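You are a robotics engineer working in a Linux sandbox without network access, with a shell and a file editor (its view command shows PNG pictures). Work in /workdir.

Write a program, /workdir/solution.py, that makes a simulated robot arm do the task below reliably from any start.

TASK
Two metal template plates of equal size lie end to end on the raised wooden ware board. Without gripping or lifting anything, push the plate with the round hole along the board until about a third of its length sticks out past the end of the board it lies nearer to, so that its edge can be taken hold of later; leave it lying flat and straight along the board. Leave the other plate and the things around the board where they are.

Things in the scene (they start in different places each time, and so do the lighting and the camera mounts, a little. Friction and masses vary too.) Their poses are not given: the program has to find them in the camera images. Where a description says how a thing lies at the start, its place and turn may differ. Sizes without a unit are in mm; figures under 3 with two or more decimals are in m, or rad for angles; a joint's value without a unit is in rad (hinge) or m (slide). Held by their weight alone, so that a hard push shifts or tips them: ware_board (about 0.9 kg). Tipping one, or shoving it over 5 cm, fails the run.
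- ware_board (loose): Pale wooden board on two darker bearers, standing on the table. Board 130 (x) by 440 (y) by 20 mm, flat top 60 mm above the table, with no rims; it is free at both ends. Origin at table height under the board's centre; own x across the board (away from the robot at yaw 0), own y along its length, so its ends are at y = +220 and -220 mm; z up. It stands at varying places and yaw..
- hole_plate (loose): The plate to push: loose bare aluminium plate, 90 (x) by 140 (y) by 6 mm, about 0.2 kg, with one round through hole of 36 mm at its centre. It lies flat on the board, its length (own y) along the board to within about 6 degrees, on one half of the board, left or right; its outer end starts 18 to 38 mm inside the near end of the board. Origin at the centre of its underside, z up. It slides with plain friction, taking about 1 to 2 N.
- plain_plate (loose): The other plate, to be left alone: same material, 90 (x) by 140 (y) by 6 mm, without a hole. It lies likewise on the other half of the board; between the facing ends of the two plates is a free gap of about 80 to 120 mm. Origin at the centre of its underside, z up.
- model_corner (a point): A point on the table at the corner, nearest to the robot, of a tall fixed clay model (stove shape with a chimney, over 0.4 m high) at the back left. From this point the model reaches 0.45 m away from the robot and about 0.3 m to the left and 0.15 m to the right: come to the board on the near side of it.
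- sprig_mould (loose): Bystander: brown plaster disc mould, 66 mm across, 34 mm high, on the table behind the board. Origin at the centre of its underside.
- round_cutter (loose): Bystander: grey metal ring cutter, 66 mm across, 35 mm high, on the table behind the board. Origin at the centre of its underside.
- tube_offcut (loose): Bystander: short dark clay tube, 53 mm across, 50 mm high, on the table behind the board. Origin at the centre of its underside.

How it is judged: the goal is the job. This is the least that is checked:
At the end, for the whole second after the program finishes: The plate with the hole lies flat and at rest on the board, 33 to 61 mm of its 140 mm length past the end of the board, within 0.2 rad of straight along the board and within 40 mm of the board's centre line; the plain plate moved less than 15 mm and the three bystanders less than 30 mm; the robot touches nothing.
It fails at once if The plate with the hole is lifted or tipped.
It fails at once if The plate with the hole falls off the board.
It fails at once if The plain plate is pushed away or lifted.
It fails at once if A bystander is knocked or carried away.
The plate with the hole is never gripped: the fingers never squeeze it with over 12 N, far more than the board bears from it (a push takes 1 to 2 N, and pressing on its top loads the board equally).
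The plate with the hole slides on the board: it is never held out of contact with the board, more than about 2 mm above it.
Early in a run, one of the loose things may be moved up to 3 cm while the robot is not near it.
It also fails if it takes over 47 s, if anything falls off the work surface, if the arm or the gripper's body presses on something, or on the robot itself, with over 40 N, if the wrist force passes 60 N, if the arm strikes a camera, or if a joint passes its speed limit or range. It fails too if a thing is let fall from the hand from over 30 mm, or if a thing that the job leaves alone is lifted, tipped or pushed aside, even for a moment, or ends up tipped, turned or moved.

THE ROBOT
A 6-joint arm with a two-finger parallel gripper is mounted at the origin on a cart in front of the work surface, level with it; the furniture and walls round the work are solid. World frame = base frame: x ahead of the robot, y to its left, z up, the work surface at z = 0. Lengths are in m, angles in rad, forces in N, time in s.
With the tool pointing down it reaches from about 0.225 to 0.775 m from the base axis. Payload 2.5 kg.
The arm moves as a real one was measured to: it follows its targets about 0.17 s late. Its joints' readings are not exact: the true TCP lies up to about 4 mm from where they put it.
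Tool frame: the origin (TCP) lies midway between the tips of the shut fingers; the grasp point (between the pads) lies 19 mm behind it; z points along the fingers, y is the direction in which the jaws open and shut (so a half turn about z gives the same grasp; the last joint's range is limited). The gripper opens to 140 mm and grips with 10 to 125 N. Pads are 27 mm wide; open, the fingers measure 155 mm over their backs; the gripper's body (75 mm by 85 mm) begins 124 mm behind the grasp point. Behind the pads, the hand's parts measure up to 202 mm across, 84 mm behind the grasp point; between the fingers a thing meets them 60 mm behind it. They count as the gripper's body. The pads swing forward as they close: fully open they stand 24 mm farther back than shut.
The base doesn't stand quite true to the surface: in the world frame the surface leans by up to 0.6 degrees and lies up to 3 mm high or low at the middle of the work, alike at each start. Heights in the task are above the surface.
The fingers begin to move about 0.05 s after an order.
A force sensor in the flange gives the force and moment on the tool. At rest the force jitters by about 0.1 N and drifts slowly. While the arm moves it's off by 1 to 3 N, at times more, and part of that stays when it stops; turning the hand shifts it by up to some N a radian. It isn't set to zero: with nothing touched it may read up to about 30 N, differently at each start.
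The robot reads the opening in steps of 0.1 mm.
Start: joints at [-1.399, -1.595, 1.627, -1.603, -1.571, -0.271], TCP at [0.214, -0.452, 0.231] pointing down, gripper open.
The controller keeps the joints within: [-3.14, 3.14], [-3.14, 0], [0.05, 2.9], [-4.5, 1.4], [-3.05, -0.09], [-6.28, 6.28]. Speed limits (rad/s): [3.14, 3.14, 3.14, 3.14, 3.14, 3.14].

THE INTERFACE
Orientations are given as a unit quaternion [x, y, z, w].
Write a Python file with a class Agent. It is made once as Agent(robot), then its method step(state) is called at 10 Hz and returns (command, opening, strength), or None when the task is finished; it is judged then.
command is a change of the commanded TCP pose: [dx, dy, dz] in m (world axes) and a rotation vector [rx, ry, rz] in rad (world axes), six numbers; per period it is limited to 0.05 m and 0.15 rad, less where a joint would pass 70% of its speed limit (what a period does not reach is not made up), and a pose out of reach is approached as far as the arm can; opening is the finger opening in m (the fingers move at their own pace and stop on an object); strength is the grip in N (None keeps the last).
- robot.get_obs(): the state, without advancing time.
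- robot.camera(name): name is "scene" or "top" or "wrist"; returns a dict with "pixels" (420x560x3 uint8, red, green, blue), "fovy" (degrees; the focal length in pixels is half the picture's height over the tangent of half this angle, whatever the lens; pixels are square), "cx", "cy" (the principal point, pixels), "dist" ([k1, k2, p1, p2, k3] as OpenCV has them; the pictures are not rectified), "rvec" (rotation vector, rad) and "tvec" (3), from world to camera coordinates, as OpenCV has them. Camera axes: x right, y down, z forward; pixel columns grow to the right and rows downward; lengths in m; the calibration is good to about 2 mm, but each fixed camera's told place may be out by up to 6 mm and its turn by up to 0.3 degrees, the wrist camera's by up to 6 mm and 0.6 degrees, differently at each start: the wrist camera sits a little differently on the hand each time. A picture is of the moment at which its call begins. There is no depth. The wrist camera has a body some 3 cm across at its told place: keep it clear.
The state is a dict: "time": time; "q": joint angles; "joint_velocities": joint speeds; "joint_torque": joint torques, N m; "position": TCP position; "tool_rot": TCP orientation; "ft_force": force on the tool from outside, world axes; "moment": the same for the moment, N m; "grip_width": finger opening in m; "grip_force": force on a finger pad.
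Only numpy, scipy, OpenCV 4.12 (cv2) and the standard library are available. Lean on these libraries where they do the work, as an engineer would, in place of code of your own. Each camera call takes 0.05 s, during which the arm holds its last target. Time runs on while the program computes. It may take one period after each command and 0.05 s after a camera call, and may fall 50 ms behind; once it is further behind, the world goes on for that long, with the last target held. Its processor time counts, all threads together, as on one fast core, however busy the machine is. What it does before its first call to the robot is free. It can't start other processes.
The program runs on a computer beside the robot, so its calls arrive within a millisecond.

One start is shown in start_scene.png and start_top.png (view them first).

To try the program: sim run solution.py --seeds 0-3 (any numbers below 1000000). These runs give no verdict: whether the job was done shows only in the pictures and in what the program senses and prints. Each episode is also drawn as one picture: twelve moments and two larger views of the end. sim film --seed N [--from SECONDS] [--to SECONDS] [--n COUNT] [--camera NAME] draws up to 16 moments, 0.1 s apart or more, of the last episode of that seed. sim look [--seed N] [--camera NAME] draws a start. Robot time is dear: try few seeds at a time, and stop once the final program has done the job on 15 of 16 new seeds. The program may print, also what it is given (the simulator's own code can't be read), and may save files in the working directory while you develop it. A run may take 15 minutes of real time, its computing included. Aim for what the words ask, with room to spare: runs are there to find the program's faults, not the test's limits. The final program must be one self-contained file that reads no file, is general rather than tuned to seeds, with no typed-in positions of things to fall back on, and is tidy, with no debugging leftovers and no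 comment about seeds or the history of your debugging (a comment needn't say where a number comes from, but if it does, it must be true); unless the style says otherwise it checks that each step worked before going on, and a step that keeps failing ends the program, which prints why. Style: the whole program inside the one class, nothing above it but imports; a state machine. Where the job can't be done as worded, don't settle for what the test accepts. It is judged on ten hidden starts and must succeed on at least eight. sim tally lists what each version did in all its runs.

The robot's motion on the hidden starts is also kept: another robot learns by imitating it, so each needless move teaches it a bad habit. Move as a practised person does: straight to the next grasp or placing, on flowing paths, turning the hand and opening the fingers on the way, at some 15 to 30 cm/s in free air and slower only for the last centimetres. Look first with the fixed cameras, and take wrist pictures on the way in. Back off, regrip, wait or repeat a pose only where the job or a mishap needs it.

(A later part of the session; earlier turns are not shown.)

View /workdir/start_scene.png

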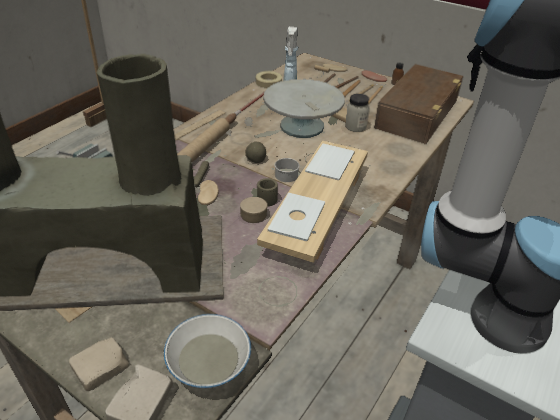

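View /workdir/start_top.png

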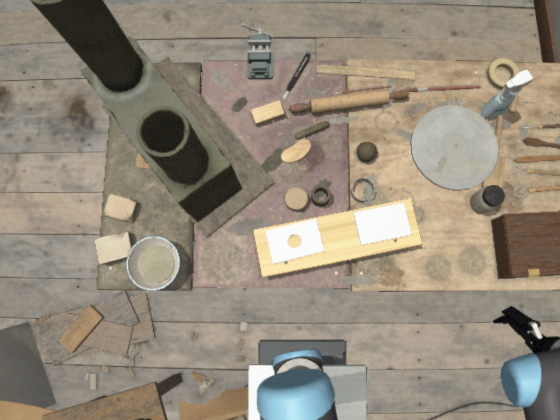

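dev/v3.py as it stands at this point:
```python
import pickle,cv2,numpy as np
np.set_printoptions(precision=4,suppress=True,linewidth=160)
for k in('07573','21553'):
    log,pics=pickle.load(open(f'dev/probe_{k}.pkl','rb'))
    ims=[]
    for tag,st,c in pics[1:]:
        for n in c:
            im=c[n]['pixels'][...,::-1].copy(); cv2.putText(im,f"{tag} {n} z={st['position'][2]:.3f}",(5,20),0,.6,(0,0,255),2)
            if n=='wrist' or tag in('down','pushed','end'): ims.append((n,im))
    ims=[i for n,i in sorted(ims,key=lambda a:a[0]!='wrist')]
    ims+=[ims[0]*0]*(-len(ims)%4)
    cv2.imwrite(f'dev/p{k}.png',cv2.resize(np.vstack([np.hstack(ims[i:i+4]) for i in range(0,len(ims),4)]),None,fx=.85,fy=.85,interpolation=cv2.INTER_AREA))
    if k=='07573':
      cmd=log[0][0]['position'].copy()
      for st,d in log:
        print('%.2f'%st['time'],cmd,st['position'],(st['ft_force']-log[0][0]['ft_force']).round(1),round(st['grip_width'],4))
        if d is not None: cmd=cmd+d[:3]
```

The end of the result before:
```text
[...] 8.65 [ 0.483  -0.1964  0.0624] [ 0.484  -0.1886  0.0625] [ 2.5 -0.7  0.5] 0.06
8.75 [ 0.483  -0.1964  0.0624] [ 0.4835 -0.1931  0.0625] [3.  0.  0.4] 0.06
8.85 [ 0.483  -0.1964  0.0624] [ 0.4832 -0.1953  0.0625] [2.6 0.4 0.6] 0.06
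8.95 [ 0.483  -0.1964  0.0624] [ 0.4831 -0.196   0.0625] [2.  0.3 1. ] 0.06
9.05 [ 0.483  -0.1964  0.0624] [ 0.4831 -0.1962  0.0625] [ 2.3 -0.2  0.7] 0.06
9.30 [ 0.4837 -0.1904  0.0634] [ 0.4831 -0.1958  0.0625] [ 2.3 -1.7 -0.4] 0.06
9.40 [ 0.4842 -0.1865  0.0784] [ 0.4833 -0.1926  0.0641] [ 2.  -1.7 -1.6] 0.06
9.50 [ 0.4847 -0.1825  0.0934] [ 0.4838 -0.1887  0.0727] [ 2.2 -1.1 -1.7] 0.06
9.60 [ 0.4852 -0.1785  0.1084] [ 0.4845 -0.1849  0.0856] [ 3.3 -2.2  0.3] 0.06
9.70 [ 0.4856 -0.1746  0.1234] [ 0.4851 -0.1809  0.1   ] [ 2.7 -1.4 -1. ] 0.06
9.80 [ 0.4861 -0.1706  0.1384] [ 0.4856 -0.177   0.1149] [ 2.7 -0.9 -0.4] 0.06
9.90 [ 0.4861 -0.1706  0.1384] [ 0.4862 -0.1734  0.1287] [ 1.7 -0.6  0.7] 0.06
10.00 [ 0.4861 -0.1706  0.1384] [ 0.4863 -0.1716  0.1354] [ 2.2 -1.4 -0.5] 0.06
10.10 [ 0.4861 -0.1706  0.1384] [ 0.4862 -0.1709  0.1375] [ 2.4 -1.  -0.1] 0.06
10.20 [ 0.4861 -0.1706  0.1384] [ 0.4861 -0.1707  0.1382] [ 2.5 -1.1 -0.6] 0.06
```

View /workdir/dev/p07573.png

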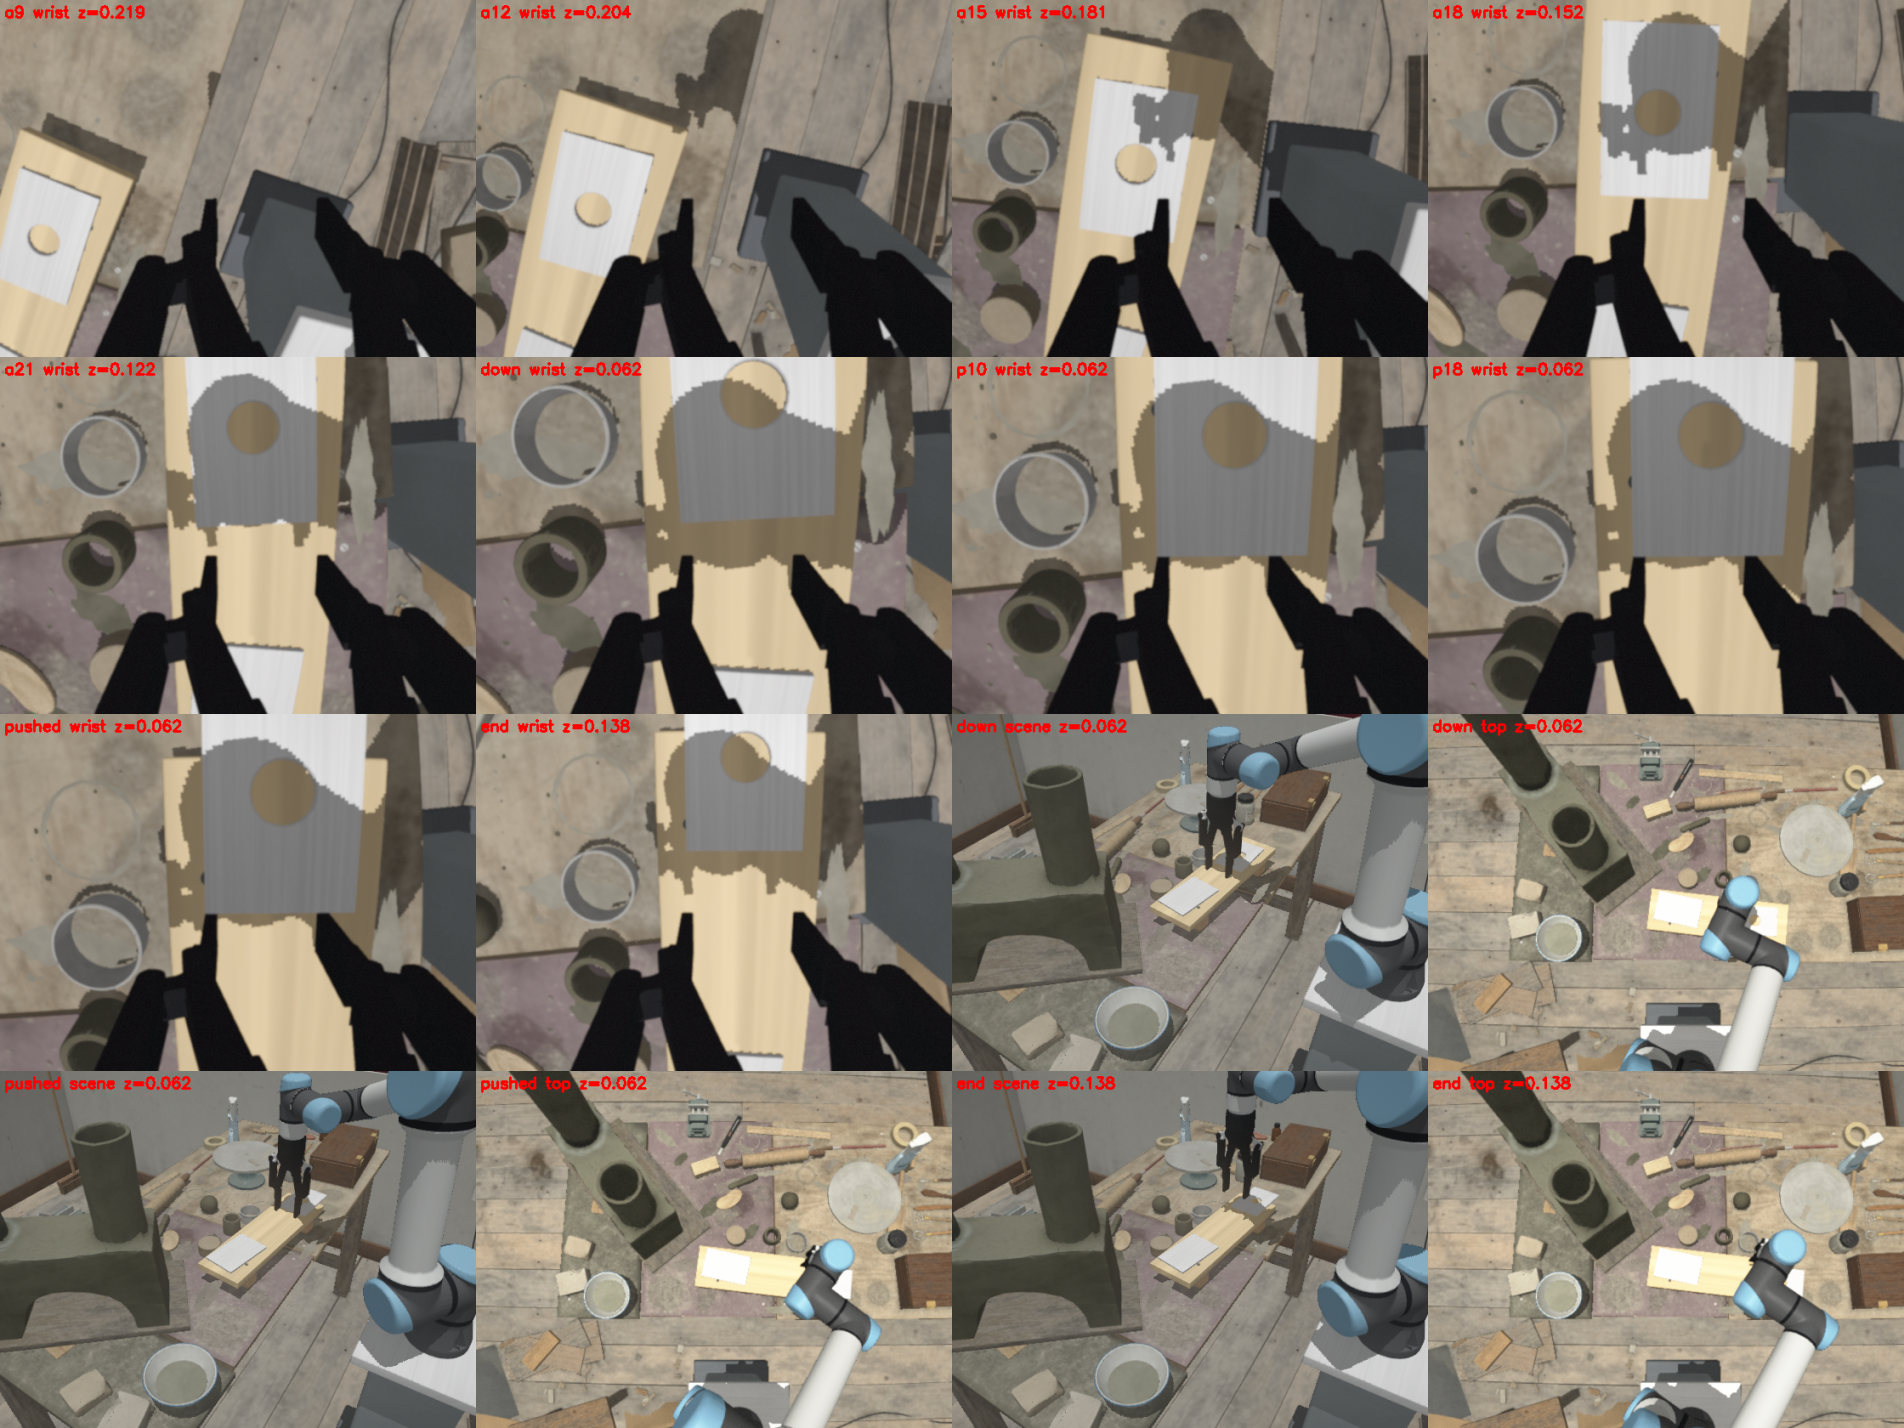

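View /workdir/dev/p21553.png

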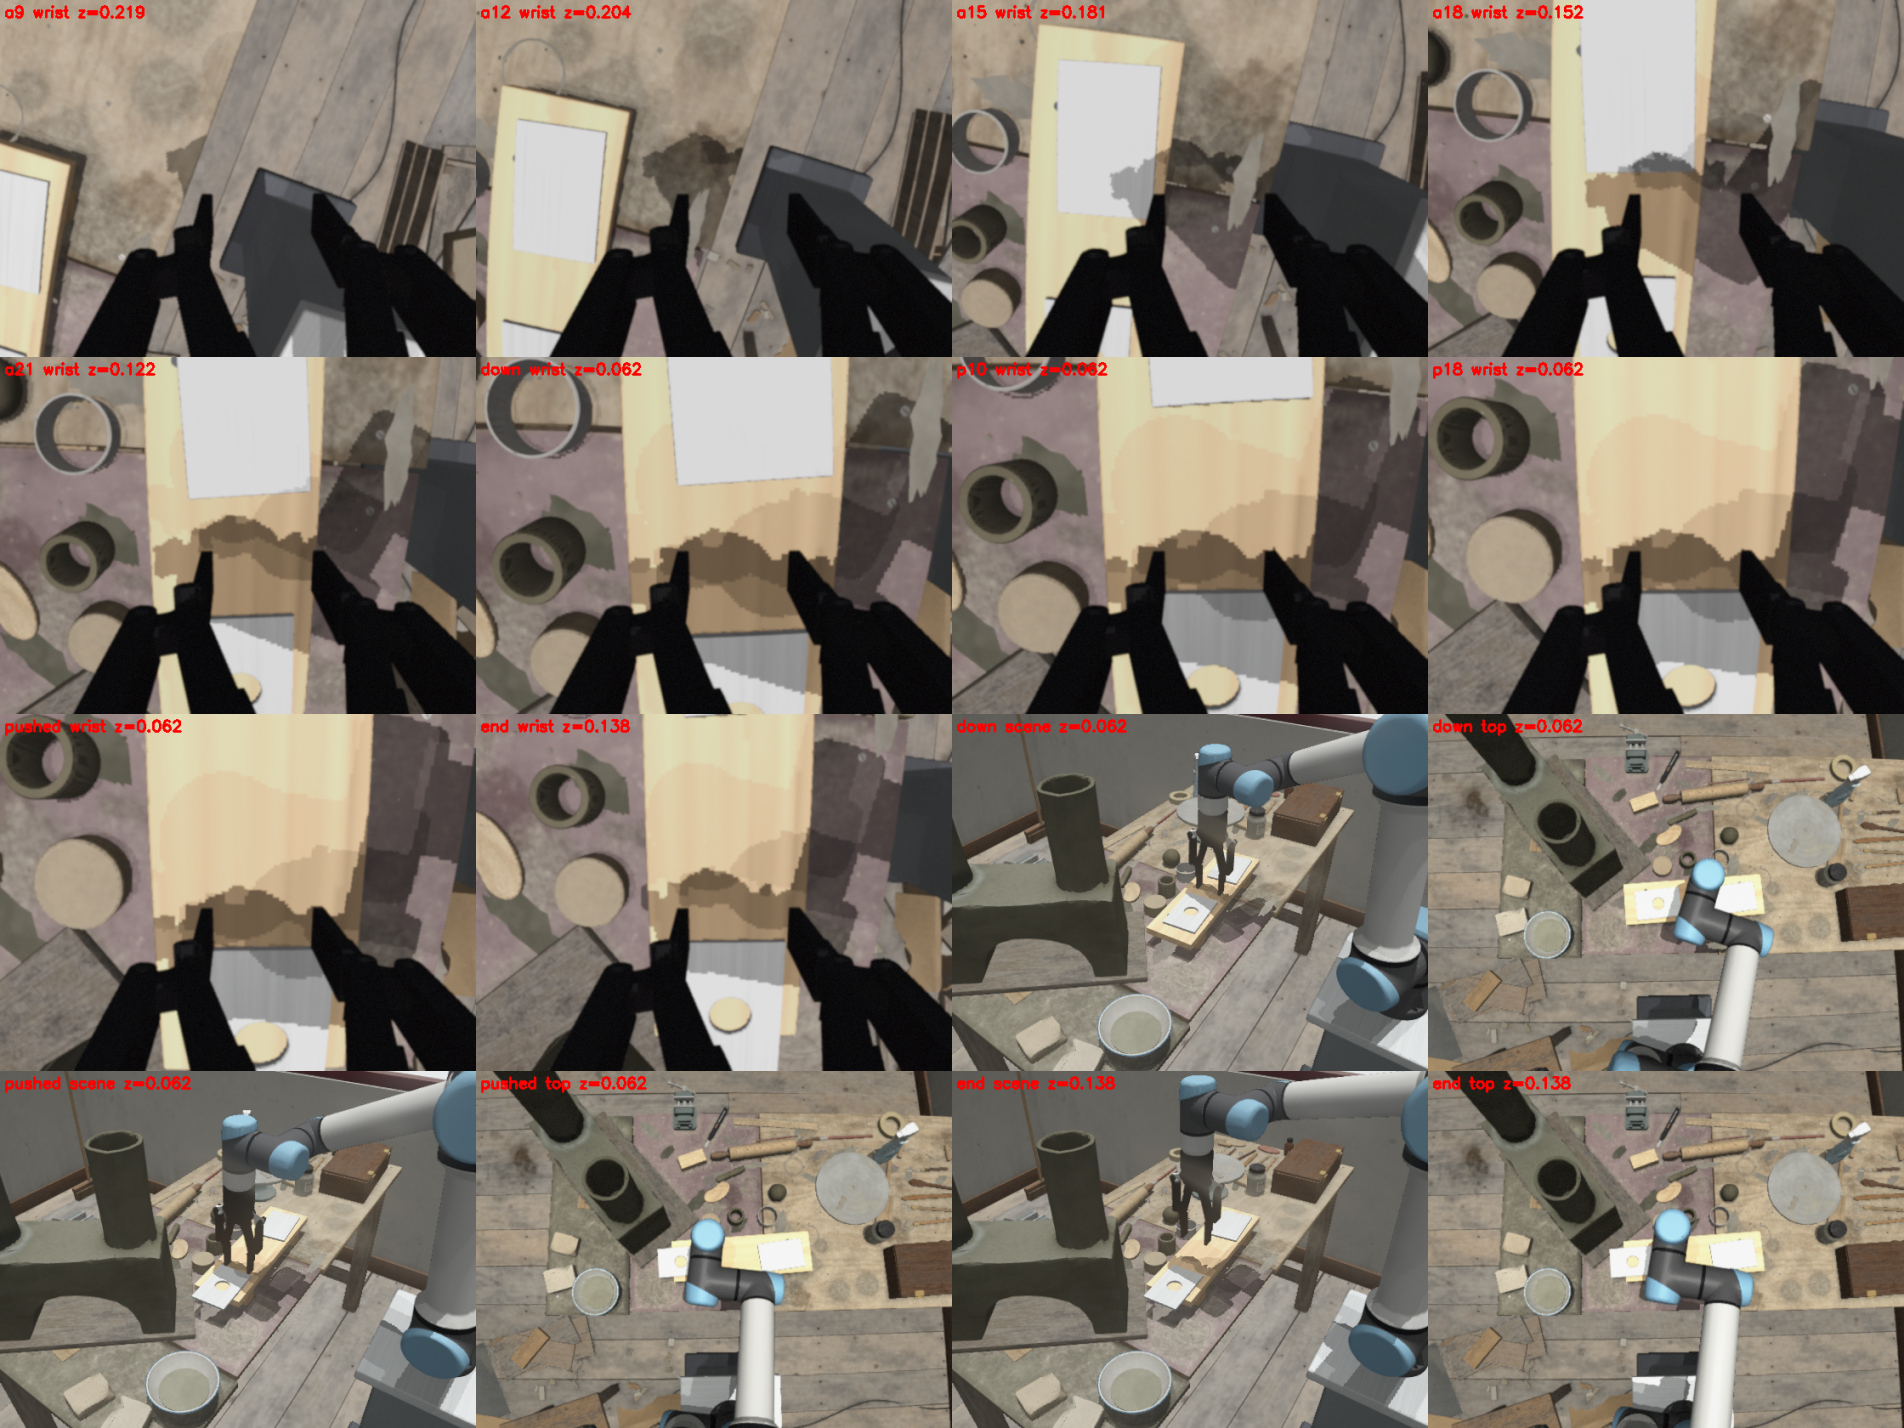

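```bash
cd /workdir; cat > solution.py <<'E'
from types import SimpleNamespace

import cv2
import numpy as np
from scipy.optimize import least_squares
from scipy.spatial.transform import Rotation


class Agent:
    """Slides the holed plate along the ware board until a third of it overhangs.

    The half-open fingers come down in the gap between the plates, feel for the board, and push
    just above it. Two fingertips on the plate's end square it to the board as it slides.

    States: look -> approach -> touch -> push -> withdraw -> check. A mishap leads through
    withdraw and check to a new approach. Each state returns a command, or None once it has
    handed over to another state.

    A pose is (x, y, heading of the long axis); every heading points the way of the push.
    """

    # The scene.
    BOARD, HOLED, PLAIN = range(3)
    HALF_SIZE = np.array([[0.220, 0.065], [0.070, 0.045], [0.070, 0.045]])
    BOARD_TOP = 0.060
    PLATE_TOP = 0.066

    # The job.
    OVERHANG = 0.140 / 3
    OVERHANG_TOLERANCE = 0.008
    SKEW_TOLERANCE = 0.10
    OFF_CENTRE_TOLERANCE = 0.035
    OFF_CENTRE_AIM = 0.020  # farther out, the plate's side is over the edge of the board
    MAX_ATTEMPTS = 3

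    # The hand.
    OPENING = 0.056
    STRENGTH = 20.0
    PAD_HALF_WIDTH = 0.0135
    RUN_UP = 0.018  # free way between the pads and the plate on landing
    MIN_ROOM = 0.006  # least free way on either side of the pads
    PUSH_CLEARANCE = 0.0025
    MAX_SLANT = 0.2  # sideways travel per unit of forward travel in the push

    # The motion.
    PERIOD = 0.1
    TRAVEL_SPEED = 0.28
    TOUCH_SPEED = 0.010
    PUSH_SPEED = 0.08
    WITHDRAW_SPEED = 0.18
    REAIM_SPEED = 0.08
    TURN_SPEED = 0.6
    SPEED_UP = 0.7
    SLOW_DOWN = 0.35
    TOUCH_RANGE = (BOARD_TOP + 0.006, BOARD_TOP - 0.013)
    CLEAR_HEIGHT = BOARD_TOP + 0.055
    LOOK_AT = (0.16, 0.035)  # way left on the approach at which pictures are taken
    PUSH_LOOK_AT = 0.030  # the same for the push
    TOUCH_FORCE = 3.5
    BUMP_FORCE = 12.0

    # The vision.
    EDGE_REACH = 45  # mm searched on either side of an expected edge
    EDGE_STEP = 0.003
    MIN_EDGE_POINTS = 8
    METAL_SATURATION = 0.12
    DARKEST = {"top": 120, "wrist": 45}  # anything darker is taken to be the robot

    def __init__(self, robot):
        self.robot = robot
        self.state = self.look
        self.obs = None
        self.target = None  # commanded TCP position
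        self.yaw = None  # commanded heading of the tool's x axis
        self.speed = 0.0
        self.forces = []
        self.rest_force = None
        self.poses = None
        self.camera_shift = {"top": np.zeros(3), "wrist": np.zeros(3)}
        self.top_view = None
        self.attempts = 0
        self.blind_looks = 0
        self.waited = 0
        self.trouble = None

    def step(self, state):
        self.obs = state
        self.forces.append(np.array(state["ft_force"]))
        if self.target is None:
            self.target = np.array(state["position"])
            tool_x = Rotation.from_quat(state["tool_rot"]).apply([1, 0, 0])
            self.yaw = np.arctan2(tool_x[1], tool_x[0])
        while self.state is not None:
            command = self.state()
            if command is not None:
                return command, self.OPENING, self.STRENGTH
        return None

    # ---------------------------------------------------------------- states

    def look(self):
        """Find the board and the plates with the top camera."""
        if not self.find_things(self.take_view("top")):
            return self.look_again("the board and its two plates were not found")
        return self.begin_approach()

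    def begin_approach(self):
        self.attempts += 1
        if self.attempts > self.MAX_ATTEMPTS:
            return self.finish(f"Gave up after {self.MAX_ATTEMPTS} attempts: {self.trouble}.")
        self.path_start = self.target.copy()
        self.aim = self.landing()[0]
        self.progress = 0.0
        self.speed = 0.0
        self.looks_due = list(self.LOOK_AT)
        self.top_view = None
        self.seen = False
        self.state = self.approach

    def approach(self):
        """Swing in one curve down to the gap, correcting the aim from pictures on the way."""
        if self.bumped(np.median(self.forces[-6:], axis=0)):
            return self.begin_withdraw("the hand met something on the way in")
        if self.top_view is not None:
            self.seen = self.survey([self.top_view, self.take_view("wrist")])
            self.top_view = None
            self.looks_due.pop(0)

        spot, room = self.landing()
        self.aim = self.toward(self.aim, spot, self.REAIM_SPEED * self.PERIOD)
        aim_error = np.linalg.norm(spot - self.aim)
        u = np.linspace(self.progress, 1.0, 60)
        way = np.r_[0.0, np.linalg.norm(np.diff(self.curve(u), axis=0), axis=1).cumsum()]

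        if self.looks_due:
            if way[-1] < self.looks_due[0] + self.speed * self.PERIOD:
                self.top_view = self.take_view("top")
        elif not self.seen:
            return self.begin_withdraw("the wrist camera did not see the plate's end")
        elif room < self.MIN_ROOM:
            return self.begin_withdraw("there is no room for the fingers between the plates")
        elif way[-1] < 1e-6 and aim_error < 1e-6:
            self.rest_force = np.median(self.forces[-4:], axis=0)
            self.state = self.touch
            return None

        # The fingers stay above the plates for as long as the aim is still being moved.
        way_open = max(way[-1] - 3 * aim_error, 0.0)
        advance = self.stride(way_open, self.TRAVEL_SPEED, self.TOUCH_SPEED)
        self.progress = np.interp(advance, way, u)
        return self.move_to(self.curve([self.progress])[0], self.square_yaw())

    def touch(self):
        """Feel for the board: the plate is too thin to be met at a height taken on trust."""
        if self.forces[-1][2] - self.rest_force[2] > self.TOUCH_FORCE:
            self.push_height = self.obs["position"][2] + self.PUSH_CLEARANCE
            self.begin_push()
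            return self.move_to(np.r_[self.target[:2], self.push_height])
        if self.target[2] < self.TOUCH_RANGE[1]:
            return self.begin_withdraw("the fingers did not feel the board")
        return self.move_to(self.target - [0, 0, self.TOUCH_SPEED * self.PERIOD])

    def begin_push(self):
        along, across = self.axes(self.poses[self.BOARD, 2])
        overhang, off_centre, _ = self.plate_on_board()
        slide = self.OVERHANG - overhang
        excess = off_centre - np.clip(off_centre, -self.OFF_CENTRE_AIM, self.OFF_CENTRE_AIM)
        slant = np.clip(-excess / max(slide, 1e-3), -self.MAX_SLANT, self.MAX_SLANT)
        self.push_direction = along + slant * across
        self.lead = self.HALF_SIZE[self.HOLED, 0] + self.PAD_HALF_WIDTH  # TCP to plate's centre
        self.lead_measured = False
        self.speed = 0.0
        self.waited = 0
        self.state = self.push

    def push(self):
        """Slide the plate, seeing on the way that it goes along with the fingers."""
        along = self.axes(self.poses[self.BOARD, 2])[0]
        if self.speed > 0 and self.bumped(self.rest_force):
            return self.begin_withdraw("the push met too much resistance")
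        if not self.lead_measured and self.push_left(self.target) < self.PUSH_LOOK_AT:
            if not self.measure_lead(along):
                return self.begin_withdraw("the plate did not go along with the fingers")

        left = max(self.push_left(self.target), 0.0)
        if left < 1e-6:
            self.waited += 1
            if self.push_left(self.obs["position"]) < 0.0015 or self.waited > 5:
                return self.begin_withdraw()
        advance = self.stride(left, self.PUSH_SPEED)
        return self.move_to(self.target + np.r_[advance * self.push_direction, 0.0])

    def begin_withdraw(self, trouble=None):
        if trouble:
            print(f"Backing off: {trouble}.")
        self.trouble = trouble
        self.path_start = self.target.copy()
        self.speed = 0.0
        self.state = self.withdraw

    def withdraw(self):
        """Leave backward and upward, so that the pads do not drag the plate's edge up."""
        floor = self.path_start[2]
        left = max(self.CLEAR_HEIGHT, floor + 0.02) - self.target[2]
        if left < 1e-6:
            self.state = self.check
            return None
        rise = self.target[2] + self.stride(left, self.WITHDRAW_SPEED) - floor
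        back = 0.012 * np.tanh(rise / 0.010) * self.axes(self.poses[self.BOARD, 2])[0]
        return self.move_to(self.path_start + np.r_[-back, rise])

    def check(self):
        """Measure where the plate lies now; go in again if another push can mend it."""
        if not self.survey([self.take_view("top"), self.take_view("wrist")]):
            return self.look_again("the plate can no longer be seen")
        overhang, off_centre, skew = self.plate_on_board()
        report = (f"overhang {overhang * 1e3:.1f} mm, {off_centre * 1e3:.1f} mm off the centre "
                  f"line, skew {skew:.3f} rad")
        if overhang < self.OVERHANG - self.OVERHANG_TOLERANCE:
            self.trouble = self.trouble or f"the plate stopped short ({report})"
            return self.begin_approach()
        if (overhang > self.OVERHANG + self.OVERHANG_TOLERANCE or abs(skew) > self.SKEW_TOLERANCE
                or abs(off_centre) > self.OFF_CENTRE_TOLERANCE):
            return self.finish(f"Stopped, pushing on cannot mend how the plate lies: {report}.")
        return self.finish(f"Done: {report}.")

    def look_again(self, trouble):
        self.blind_looks += 1
        if self.blind_looks > 5:
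            return self.finish(f"Gave up: {trouble}.")
        return self.move_to(self.target)

    def finish(self, message):
        print(message)
        self.state = None

    # ---------------------------------------------------------------- motion

    def move_to(self, position, yaw=None):
        """The command that takes the target to a position and turns it toward a heading."""
        limit = self.TURN_SPEED * self.PERIOD
        turn = 0.0 if yaw is None else np.clip(0.4 * (yaw - self.yaw), -limit, limit)
        command = np.r_[position - self.target, 0.0, 0.0, turn]
        self.target = np.array(position)
        self.yaw += turn
        return command

    def stride(self, way_left, top_speed, end_speed=0.0):
        """The distance to cover in this period, speeding up and slowing down evenly."""
        half_step = self.SLOW_DOWN * self.PERIOD / 2
        braking = np.sqrt((end_speed + half_step) ** 2 + 2 * self.SLOW_DOWN * way_left) - half_step
        self.speed = min(top_speed, self.speed + self.SPEED_UP * self.PERIOD, braking)
        return min(self.speed * self.PERIOD, way_left)

    def curve(self, u):
        """Points of the approach: a Bezier curve that ends straight down over the aim."""
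        u = np.asarray(u)[:, None]
        corner = np.r_[self.aim, 0.8 * self.path_start[2] + 0.2 * self.TOUCH_RANGE[0]]
        end = np.r_[self.aim, self.TOUCH_RANGE[0]]
        return (1 - u) ** 2 * self.path_start + 2 * u * (1 - u) * corner + u ** 2 * end

    def square_yaw(self):
        """The nearest heading at which the jaws open across the board."""
        return self.yaw + self.wrap(2 * (self.poses[self.BOARD, 2] - self.yaw)) / 2

    def bumped(self, rest_force):
        return np.linalg.norm(self.forces[-1] - rest_force) > self.BUMP_FORCE

    # ---------------------------------------------------------------- geometry

    @staticmethod
    def axes(heading):
        c, s = np.cos(heading), np.sin(heading)
        return np.array([[c, s], [-s, c]])

    @staticmethod
    def wrap(angle):
        return (angle + np.pi) % (2 * np.pi) - np.pi

    @staticmethod
    def toward(start, goal, limit):
        return start + (goal - start) * limit / max(np.linalg.norm(goal - start), limit)

    def plate_on_board(self):
        """The holed plate's overhang, its distance from the centre line, and its skew."""
        board, plate = self.poses[self.BOARD], self.poses[self.HOLED]
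        along, across = self.axes(board[2]) @ (plate[:2] - board[:2])
        overhang = along + self.HALF_SIZE[self.HOLED, 0] - self.HALF_SIZE[self.BOARD, 0]
        return overhang, across, self.wrap(plate[2] - board[2])

    def landing(self):
        """Where the fingers come down behind the plate, and the room on each side of them."""
        along = self.axes(self.poses[self.BOARD, 2])[0]
        holed, plain = self.poses[self.HOLED], self.poses[self.PLAIN]
        half_length = self.HALF_SIZE[self.HOLED, 0]
        gap = along @ (holed[:2] - plain[:2]) - 2 * half_length
        room = min(gap / 2 - self.PAD_HALF_WIDTH, self.RUN_UP)
        # Sideways, halfway between the middle of the plate's end and the plate's centre.
        behind = half_length * (along + self.axes(holed[2])[0]) / 2
        return holed[:2] - behind - (self.PAD_HALF_WIDTH + room) * along, room

    def push_left(self, position):
        """How much farther along the board a TCP at this position has to push."""
        board = self.poses[self.BOARD]
        goal = self.HALF_SIZE[self.BOARD, 0] + self.OVERHANG - self.HALF_SIZE[self.HOLED, 0]
        return goal - self.lead - self.axes(board[2])[0] @ (position[:2] - board[:2])

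    def measure_lead(self, along):
        """See how far the plate runs ahead of the TCP; False if it is not at the fingers."""
        tcp = self.obs["position"][:2]
        plate = self.poses[self.HOLED]
        expected_slide = self.lead - along @ (plate[:2] - tcp)
        if expected_slide < 0.005:
            self.lead_measured = self.push_left(self.target) < 1e-6
            return True
        view = self.take_view("wrist")
        plate[:2] += expected_slide * self.push_direction
        seen = self.survey([view], [self.HOLED])
        lead = along @ (self.poses[self.HOLED, :2] - tcp)
        if not seen or abs(lead - self.lead) > 0.012:
            self.poses[self.HOLED, :2] -= (0 if seen else expected_slide) * self.push_direction
            return False
        self.poses[self.HOLED, :2] += self.push_direction * (
            self.push_left(tcp) + self.lead - lead)
        self.lead, self.lead_measured = lead, True
        return True

    # ---------------------------------------------------------------- vision

    def take_view(self, name):
        picture = self.robot.camera(name)
        rotation = cv2.Rodrigues(np.asarray(picture["rvec"], float))[0]
        focal = picture["pixels"].shape[0] / 2 / np.tan(np.radians(picture["fovy"]) / 2)
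        return SimpleNamespace(
            name=name, pixels=picture["pixels"], dist=np.asarray(picture["dist"], float),
            matrix=np.array([[focal, 0, picture["cx"]], [0, focal, picture["cy"]], [0, 0, 1]]),
            rotation=rotation, told_place=-rotation.T @ picture["tvec"])

    def camera_place(self, view):
        return view.told_place + self.camera_shift[view.name]

    def resample(self, view, origin, column_step, row_step, size):
        """The picture's colours on a level grid in the world; black outside the picture."""
        grid_to_ray = view.rotation @ np.column_stack(
            [np.r_[column_step, 0], np.r_[row_step, 0], origin - self.camera_place(view)])
        maps = cv2.initUndistortRectifyMap(
            view.matrix, view.dist, np.linalg.inv(grid_to_ray), np.eye(3), size, cv2.CV_32FC1)
        return cv2.remap(view.pixels, *maps, cv2.INTER_LINEAR).astype(np.float32)

    @staticmethod
    def colour_cues(colours):
        """Brightness, saturation and warmth; the last two hardly change in a shadow."""
        red, green, blue = cv2.split(colours)
        brightness = np.maximum(np.maximum(red, green), blue) + 1
        saturation = 1 - (np.minimum(np.minimum(red, green), blue) + 1) / brightness
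        return brightness, saturation, (red - blue) / brightness

    def find_things(self, view):
        """First poses, from a search of all that lies in front of the robot."""
        cell, corner = 0.002, np.array([0.15, -0.65])
        brightness, saturation, warmth = self.colour_cues(self.resample(
            view, np.r_[corner, self.PLATE_TOP], [cell, 0], [0, cell], (350, 650)))
        for share in (0.85, 0.7, 0.55, 0.4):
            metal = ((saturation < self.METAL_SATURATION)
                     & (brightness > share * np.percentile(brightness, 99))).astype(np.uint8)
            metal = cv2.morphologyEx(metal, cv2.MORPH_OPEN, np.ones((5, 5), np.uint8))
            plates = []
            for outline in cv2.findContours(metal, cv2.RETR_LIST, cv2.CHAIN_APPROX_SIMPLE)[0]:
                centre, (width, height), angle = cv2.minAreaRect(outline)
                half_size = np.sort([width, height])[::-1] * cell / 2
                if np.abs(half_size - self.HALF_SIZE[self.HOLED]).max() < 0.007:
                    heading = np.radians(angle + (90 if height > width else 0))
                    wood = cv2.getRectSubPix(warmth, (7, 7), centre).mean()
                    plates.append((wood, np.r_[corner + cell * np.array(centre), heading]))
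            if len(plates) == 2:
                break
        else:
            return False

        # The board shows through the hole.
        (wood_plain, plain), (wood_holed, holed) = sorted(plates, key=lambda plate: plate[0])
        if wood_holed - wood_plain < 0.08:
            return False
        heading = np.arctan2(*(holed - plain)[1::-1])
        self.poses = np.array([np.r_[(holed + plain)[:2] / 2, heading], holed, plain])
        self.poses[:, 2] = heading + self.wrap(2 * (self.poses[:, 2] - heading)) / 2
        self.survey([view])
        return bool(self.sighted["top"].all())

    def edge_points(self, view, thing, side):
        """Candidates for one side of a thing: their places along it and out from it, and z."""
        pose = self.poses[thing]
        normal, tangent = self.axes(pose[2] + side * np.pi / 2)
        distance, half_length = np.roll(self.HALF_SIZE[thing], side)
        middle = pose[:2] + distance * normal
        # A plate's side face is metal too: where it shows, the outline is its lower edge.
        face_shows = normal @ (self.camera_place(view)[:2] - middle) > 0
        height = self.BOARD_TOP if thing == self.BOARD or face_shows else self.PLATE_TOP

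        along = np.arange(0.004 - half_length, half_length - 0.004, self.EDGE_STEP)
        inset, reach = 12, self.EDGE_REACH
        origin = middle + along[0] * tangent - (reach + inset) * 1e-3 * normal
        colours = self.resample(view, np.r_[origin, height], 1e-3 * normal,
                                self.EDGE_STEP * tangent, (2 * (reach + inset) + 1, len(along)))
        cues = np.array(self.colour_cues(cv2.blur(colours, (3, 1))))
        deep, inner, outer = (cues[:, :, inset + k:inset + k + 2 * reach + 1] for k in (-10, -3, 3))
        near_inner, near_outer = (cues[:, :, inset + k:inset + k + 2 * reach + 1] for k in (-1, 1))

        darkest = self.DARKEST[view.name]
        if thing == self.BOARD:
            contrast = (inner[0] + near_inner[0] - near_outer[0] - outer[0]) / 255
            fits = ((np.minimum(deep[0], inner[0]) > darkest) & (outer[0] > 10)
                    & (np.minimum(deep[2], inner[2]) > self.METAL_SATURATION) & (contrast > 0.1))
        else:
            contrast = outer[2] + near_outer[2] - near_inner[2] - inner[2]
            fits = ((np.minimum.reduce([deep[0], inner[0], outer[0]]) > darkest)
                    & (np.maximum(deep[1], inner[1]) < self.METAL_SATURATION) & (contrast > 0.18))
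        peaks = contrast >= cv2.dilate(contrast, np.ones((1, 9), np.uint8))
        rows, columns = np.nonzero(peaks & fits)
        return along[rows], (columns - reach) * 1e-3, np.full(len(rows), height)

    def outline(self, view, thing):
        """Those edge candidates that agree on one shift and turn of the thing's rectangle."""
        found = [self.edge_points(view, thing, side) for side in range(4)]
        side = np.repeat(np.arange(4), [len(points[0]) for points in found])
        along, out, height = np.concatenate(found, axis=1)
        turns = np.linspace(-0.2, 0.2, 41 if thing == self.BOARD else 11)
        shifts = np.arange(-self.EDGE_REACH, self.EDGE_REACH + 1, 2) * 1e-3
        implied = np.where(side < 2, 1, -1) * (out + turns[:, None] * along)
        votes = np.array([
            np.maximum(1 - np.abs(implied[:, side % 2 == axis, None] - shifts) / 0.004, 0).sum(1)
            for axis in range(2)])
        turn = np.argmax(votes.max(axis=2).sum(axis=0) - np.abs(turns))
        shift = shifts[votes[:, turn].argmax(axis=1)]
        keep = np.abs(implied[turn] - shift[side % 2]) < 0.004
        sighted = np.bincount(side[keep] % 2, minlength=2) >= self.MIN_EDGE_POINTS
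        keep &= sighted[side % 2]
        return side[keep], along[keep], out[keep], height[keep], sighted

    def survey(self, views, things=(BOARD, HOLED, PLAIN)):
        """Refit the poses to the outlines in the views; True if the holed plate's end was seen.

        Neither camera sees everything past the arm, so the views are fitted together, along with
        the top camera's place and the wrist camera's height. The wrist camera, which moves with
        the fingers, fixes the frame. What no view shows keeps its value.
        """
        columns = {"top": slice(9, 12), "wrist": slice(12, 15)}
        rows = [np.diag([0.02, 0.02, 0.002] * 3 + [0.2, 0.2, 0.2, 100, 100, 0.2])]
        misfits = [np.zeros(15)]
        self.sighted = {name: np.zeros((3, 2), bool) for name in columns}
        for view in views:
            place = self.camera_place(view)
            for thing in things:
                if thing == self.BOARD and view.name == "wrist":
                    continue  # in the hand's shadow the board is as dark as the table
                side, along, out, height, self.sighted[view.name][thing] = self.outline(view, thing)
                pose = self.poses[thing]
                normal = self.axes(pose[2] + side * np.pi / 2)[0].T
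                from_camera = normal @ (pose[:2] - place[:2]) + self.HALF_SIZE[thing, side % 2] + out
                block = np.zeros((len(side), 15))
                block[:, 3 * thing:3 * thing + 3] = np.c_[normal, -along]
                block[:, columns[view.name]] = -np.c_[normal, from_camera / (place[2] - height)]
                rows.append(block)
                misfits.append(out)
        matrix, misfit = np.vstack(rows), np.concatenate(misfits) * 1e3
        change = least_squares(
            lambda x: matrix @ x - misfit, np.linalg.lstsq(matrix, misfit, rcond=None)[0],
            jac=lambda x: matrix, loss="soft_l1", x_scale="jac", max_nfev=15).x * 1e-3
        self.poses += change[:9].reshape(3, 3)
        for name in columns:
            self.camera_shift[name] += change[columns[name]]
        return bool(self.sighted["wrist"][self.HOLED, 0])
E
cat > dev/off.py <<'E'
import sys,pickle,glob,time,numpy as np,cv2
sys.path.insert(0,'.'); from solution import Agent
np.set_printoptions(precision=1,suppress=True,linewidth=200)
class Rb:
    def camera(s,n): return s.d[n]
def show(a,tag,t): print(tag,'%3.0fms'%((time.process_time()-t)*1e3),(a.poses*1e3).ravel(),np.array(a.plate_on_board())*1e3,a.camera_shift['top']*1e3,a.camera_shift['wrist'][2:]*1e3,[''.join(map(str,v.ravel()*1)) for v in a.sighted.values()])
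cv2.setNumThreads(1)
for f in sorted(glob.glob('dev/cap_*')):
    r=Rb(); r.d=pickle.load(open(f,'rb')); a=Agent(r); t=time.process_time(); ok=a.find_things(a.take_view('top')); show(a,str(ok),t)
    t=time.process_time(); a.survey([a.take_view('top')]); show(a,'  re',t)
for k in('07573','21553'):
    log,pics=pickle.load(open(f'dev/probe_{k}.pkl','rb')); r=Rb(); r.d=dict(pics[0][2]); a=Agent(r); a.find_things(a.take_view('top')); print()
    for tag,st,c in pics[1:]:
        r.d.update(c); t=time.process_time()
        if tag[0]=='p':
            al=a.axes(a.poses[0,2])[0]; a.poses[1,:2]+=al*(.0835-al@(a.poses[1,:2]-st['position'][:2])); a.survey([a.take_view('wrist')],[1]); show(a,'%6s'%tag,t); print('   lead',al@(a.poses[1,:2]-st['position'][:2]))
        else: a.survey([a.take_view('top'),a.take_view('wrist')]); show(a,'%6s'%tag,t)
E
OMP_NUM_THREADS=1 OPENBLAS_NUM_THREADS=1 python3 dev/off.py
```

```text
True  28ms [  493.7   -82.5 -1687.8   481.8  -197.5 -1641.5   516.7    43.9 -1786.8] [-34.5   1.7  46.3] [ 0.1  0.  -7.1] [0.] ['111111', '000000']
  re  10ms [  493.8   -82.6 -1687.6   481.9  -197.6 -1639.6   516.7    43.9 -1786.2] [-34.5   1.5  47.9] [ 0.1  0.  -6.8] [0.] ['111111', '000000']
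True  15ms [  460.   -150.  -1471.9   478.1  -277.2 -1538.8   438.4   -30.6 -1468. ] [-21.6   5.5 -66.9] [  0.   -0.1 -10.6] [0.] ['111111', '000000']
  re  10ms [  460.4  -150.4 -1472.3   478.5  -277.8 -1537.4   438.6   -30.7 -1467.1] [-21.5   5.5 -65.1] [-0.  -0.1 -8.3] [0.] ['111111', '000000']
True  21ms [ 527.   -41.4 1637.4  513.6   72.5 1675.7  528.3 -165.9 1704. ] [-35.5   5.7  38.3] [-0.  -0.1 -3.7] [0.] ['111111', '000000']
  re  11ms [ 527.   -41.4 1637.8  513.7   72.4 1674.9  528.3 -165.8 1704.7] [-35.6   5.6  37.2] [-0.  -0.1 -3.4] [0.] ['111111', '000000']
True  20ms [  483.6   -61.6 -1665.    481.3  -184.  -1737.3   497.8    57.9 -1671.5] [-27.9   9.3 -72.3] [ 0.1 -0.   3.8] [0.] ['111111', '000000']
  re  11ms [  483.7   -61.3 -1665.1   481.5  -184.  -1739.1   497.9    57.8 -1671.5] [-27.7   9.4 -74. ] [ 0.1 -0.   4.2] [0.] ['111111', '000000']
True  17ms [ 454.3 -110.7 1594.4  463.9   13.8 1555.1  461.8 -239.5 1661.6] [-25.7 -12.4 -39.4] [ 0.1 -0.  -3.4] [0.] ['111111', '000000']
  re  13ms [ 454.4 -111.1 1593.5  464.1   13.6 1555.6  461.9 -239.6 1660.9] [-25.5 -12.6 -37.9] [ 0.1 -0.  -2.7] [0.] ['111111', '000000']
True  18ms [  526.1   -73.9 -1488.    536.3  -201.2 -1450.9   509.9    50.6 -1559.1] [-22.3  -0.4  37.1] [-0.1  0.   2.6] [0.] ['111111', '000000']
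  re   9ms [  526.2   -74.  -1487.7   536.3  -201.1 -1453.    509.8    50.7 -1560.2] [-22.5  -0.5  34.7] [-0.1  0.   2.8] [0.] ['111111', '000000']
True  16ms [  512.9  -133.1 -1657.7   498.3  -252.6 -1742.1   526.8    -8.5 -1728.4] [-29.7  -4.2 -84.5] [ 0.   0.  -6.9] [0.] ['111111', '000000']
  re   9ms [  513.   -133.3 -1657.9   498.3  -252.6 -1742.5   527.     -8.5 -1727.2] [-29.9  -4.3 -84.7] [ 0.   0.  -6.5] [0.] ['111111', '000000']
True  15ms [  499.2   -73.4 -1499.7   519.1  -201.5 -1480.2   482.1    49.3 -1510.5] [-20.8  10.7  19.5] [ 0.  -0.  -4.3] [0.] ['111111', '000000']
  re  10ms [  499.7   -73.5 -1499.5   519.5  -202.2 -1480.    482.5    49.3 -1509.9] [-20.2  10.6  19.5] [ 0.  -0.  -1.8] [0.] ['111111', '000000']

    a9  11ms [  493.4   -75.  -1687.6   481.5  -190.1 -1639.7   516.3    51.8 -1786.8] [-34.3   1.6  47.9] [-0.4  7.8 -6.2] [-8.7] ['111111', '001110']
   a12  12ms [  492.6   -75.2 -1687.5   480.7  -190.3 -1636.6   515.3    51.6 -1787.5] [-34.3   1.6  50.9] [-1.3  7.6 -5.9] [-8.4] ['111111', '001111']
   a15  12ms [  492.8   -75.7 -1687.4   480.8  -190.6 -1640.3   515.6    51.  -1786.2] [-34.5   1.4  47.1] [-1.   7.1 -6.2] [-7.4] ['111111', '001110']
   a18  11ms [  492.8   -75.8 -1687.4   480.8  -190.8 -1637.7   515.6    50.8 -1785.9] [-34.5   1.5  49.7] [-1.1  6.9 -6.4] [-6.1] ['111111', '001100']
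   a21  11ms [  492.    -75.9 -1686.9   480.4  -191.3 -1638.4   514.7    50.9 -1787.1] [-34.    1.9  48.5] [-2.1  7.  -5.5] [-5.3] ['111111', '001111']
  down  10ms [  491.6   -75.4 -1686.2   479.8  -190.8 -1639.5   514.3    51.4 -1787.4] [-34.    1.5  46.7] [-2.6  7.6 -4.9] [-3.7] ['111111', '001111']
   p10   2ms [  491.6   -75.4 -1686.2   474.1  -211.2 -1682.8   514.3    51.4 -1787.4] [-13.1  -1.8   3.5] [-2.6  7.6 -4.9] [-4.8] ['000000', '001100']
   lead 0.08013243889471199
   p18   2ms [  491.6   -75.4 -1686.2   469.4  -251.9 -1682.8   514.3    51.4 -1787.4] [27.9 -1.8  3.5] [-2.6  7.6 -4.9] [-4.8] ['000000', '001100']
   lead 0.08017558934617493
pushed   2ms [  491.6   -75.4 -1686.2   466.7  -274.9 -1686.9   514.3    51.4 -1787.4] [51.1 -1.8 -0.7] [-2.6  7.6 -4.9] [-5.6] ['000000', '001100']
   lead 0.08006304531903032
   end  13ms [  495.3   -78.3 -1688.1   468.   -274.8 -1678.5   518.3    49.2 -1783.9] [48.3 -4.1  9.6] [  2.3   5.2 -12. ] [-7.] ['111111', '001111']

    a9  11ms [ 529.2  -33.4 1637.8  515.9   80.5 1674.6  530.5 -158.  1706.1] [-35.4   5.6  36.8] [ 2.1  7.9 -3.1] [-5.8] ['111111', '001011']
   a12  12ms [ 528.   -33.  1637.8  514.7   81.2 1675.8  529.4 -157.9 1704.7] [-35.2   5.7  37.9] [ 0.9  8.4 -2.6] [-4.2] ['111111', '001111']
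   a15  11ms [ 527.   -35.3 1637.8  513.6   78.4 1672.8  528.4 -160.1 1706.3] [-35.7   5.7  35. ] [-0.   6.  -3.6] [-5.2] ['111111', '001111']
   a18  13ms [ 527.1  -36.1 1637.9  513.7   77.8 1672.1  528.6 -160.8 1707.9] [-35.4   5.7  34.2] [ 0.1  5.3 -3.3] [-5.4] ['111111', '001111']
   a21  10ms [ 527.2  -36.8 1638.   513.6   77.1 1675.   528.8 -161.3 1701.6] [-35.5   5.8  37. ] [ 0.1  4.5 -3.6] [-4.7] ['111111', '001111']
  down  10ms [ 527.7  -37.6 1637.8  514.3   76.5 1671.1  529.1 -162.1 1702. ] [-35.2   5.8  33.3] [ 0.4  3.7 -3.4] [-5.3] ['111111', '001111']
   p10   2ms [ 527.7  -37.6 1637.8  515.1   90.6 1647.5  529.1 -162.1 1702. ] [-21.2   4.    9.7] [ 0.4  3.7 -3.4] [-5.7] ['000000', '001100']
   lead 0.08433853824900157
   p18   3ms [ 527.7  -37.6 1637.8  512.4  132.1 1644.2  529.1 -162.1 1702. ] [20.4  3.9  6.5] [ 0.4  3.7 -3.4] [-5.8] ['000000', '001100']
   lead 0.08435275586646075
pushed   3ms [ 527.7  -37.6 1637.8  511.   155.2 1651.6  529.1 -162.1 1702. ] [43.5  3.8 13.8] [ 0.4  3.7 -3.4] [-6.3] ['000000', '001100']
   lead 0.08371643444502085
   end  10ms [ 527.3  -38.5 1637.8  510.9  156.2 1651.1  528.6 -163.1 1703.7] [45.3  3.4 13.3] [-0.1  2.7 -3.3] [-6.7] ['111111', '001100']
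```

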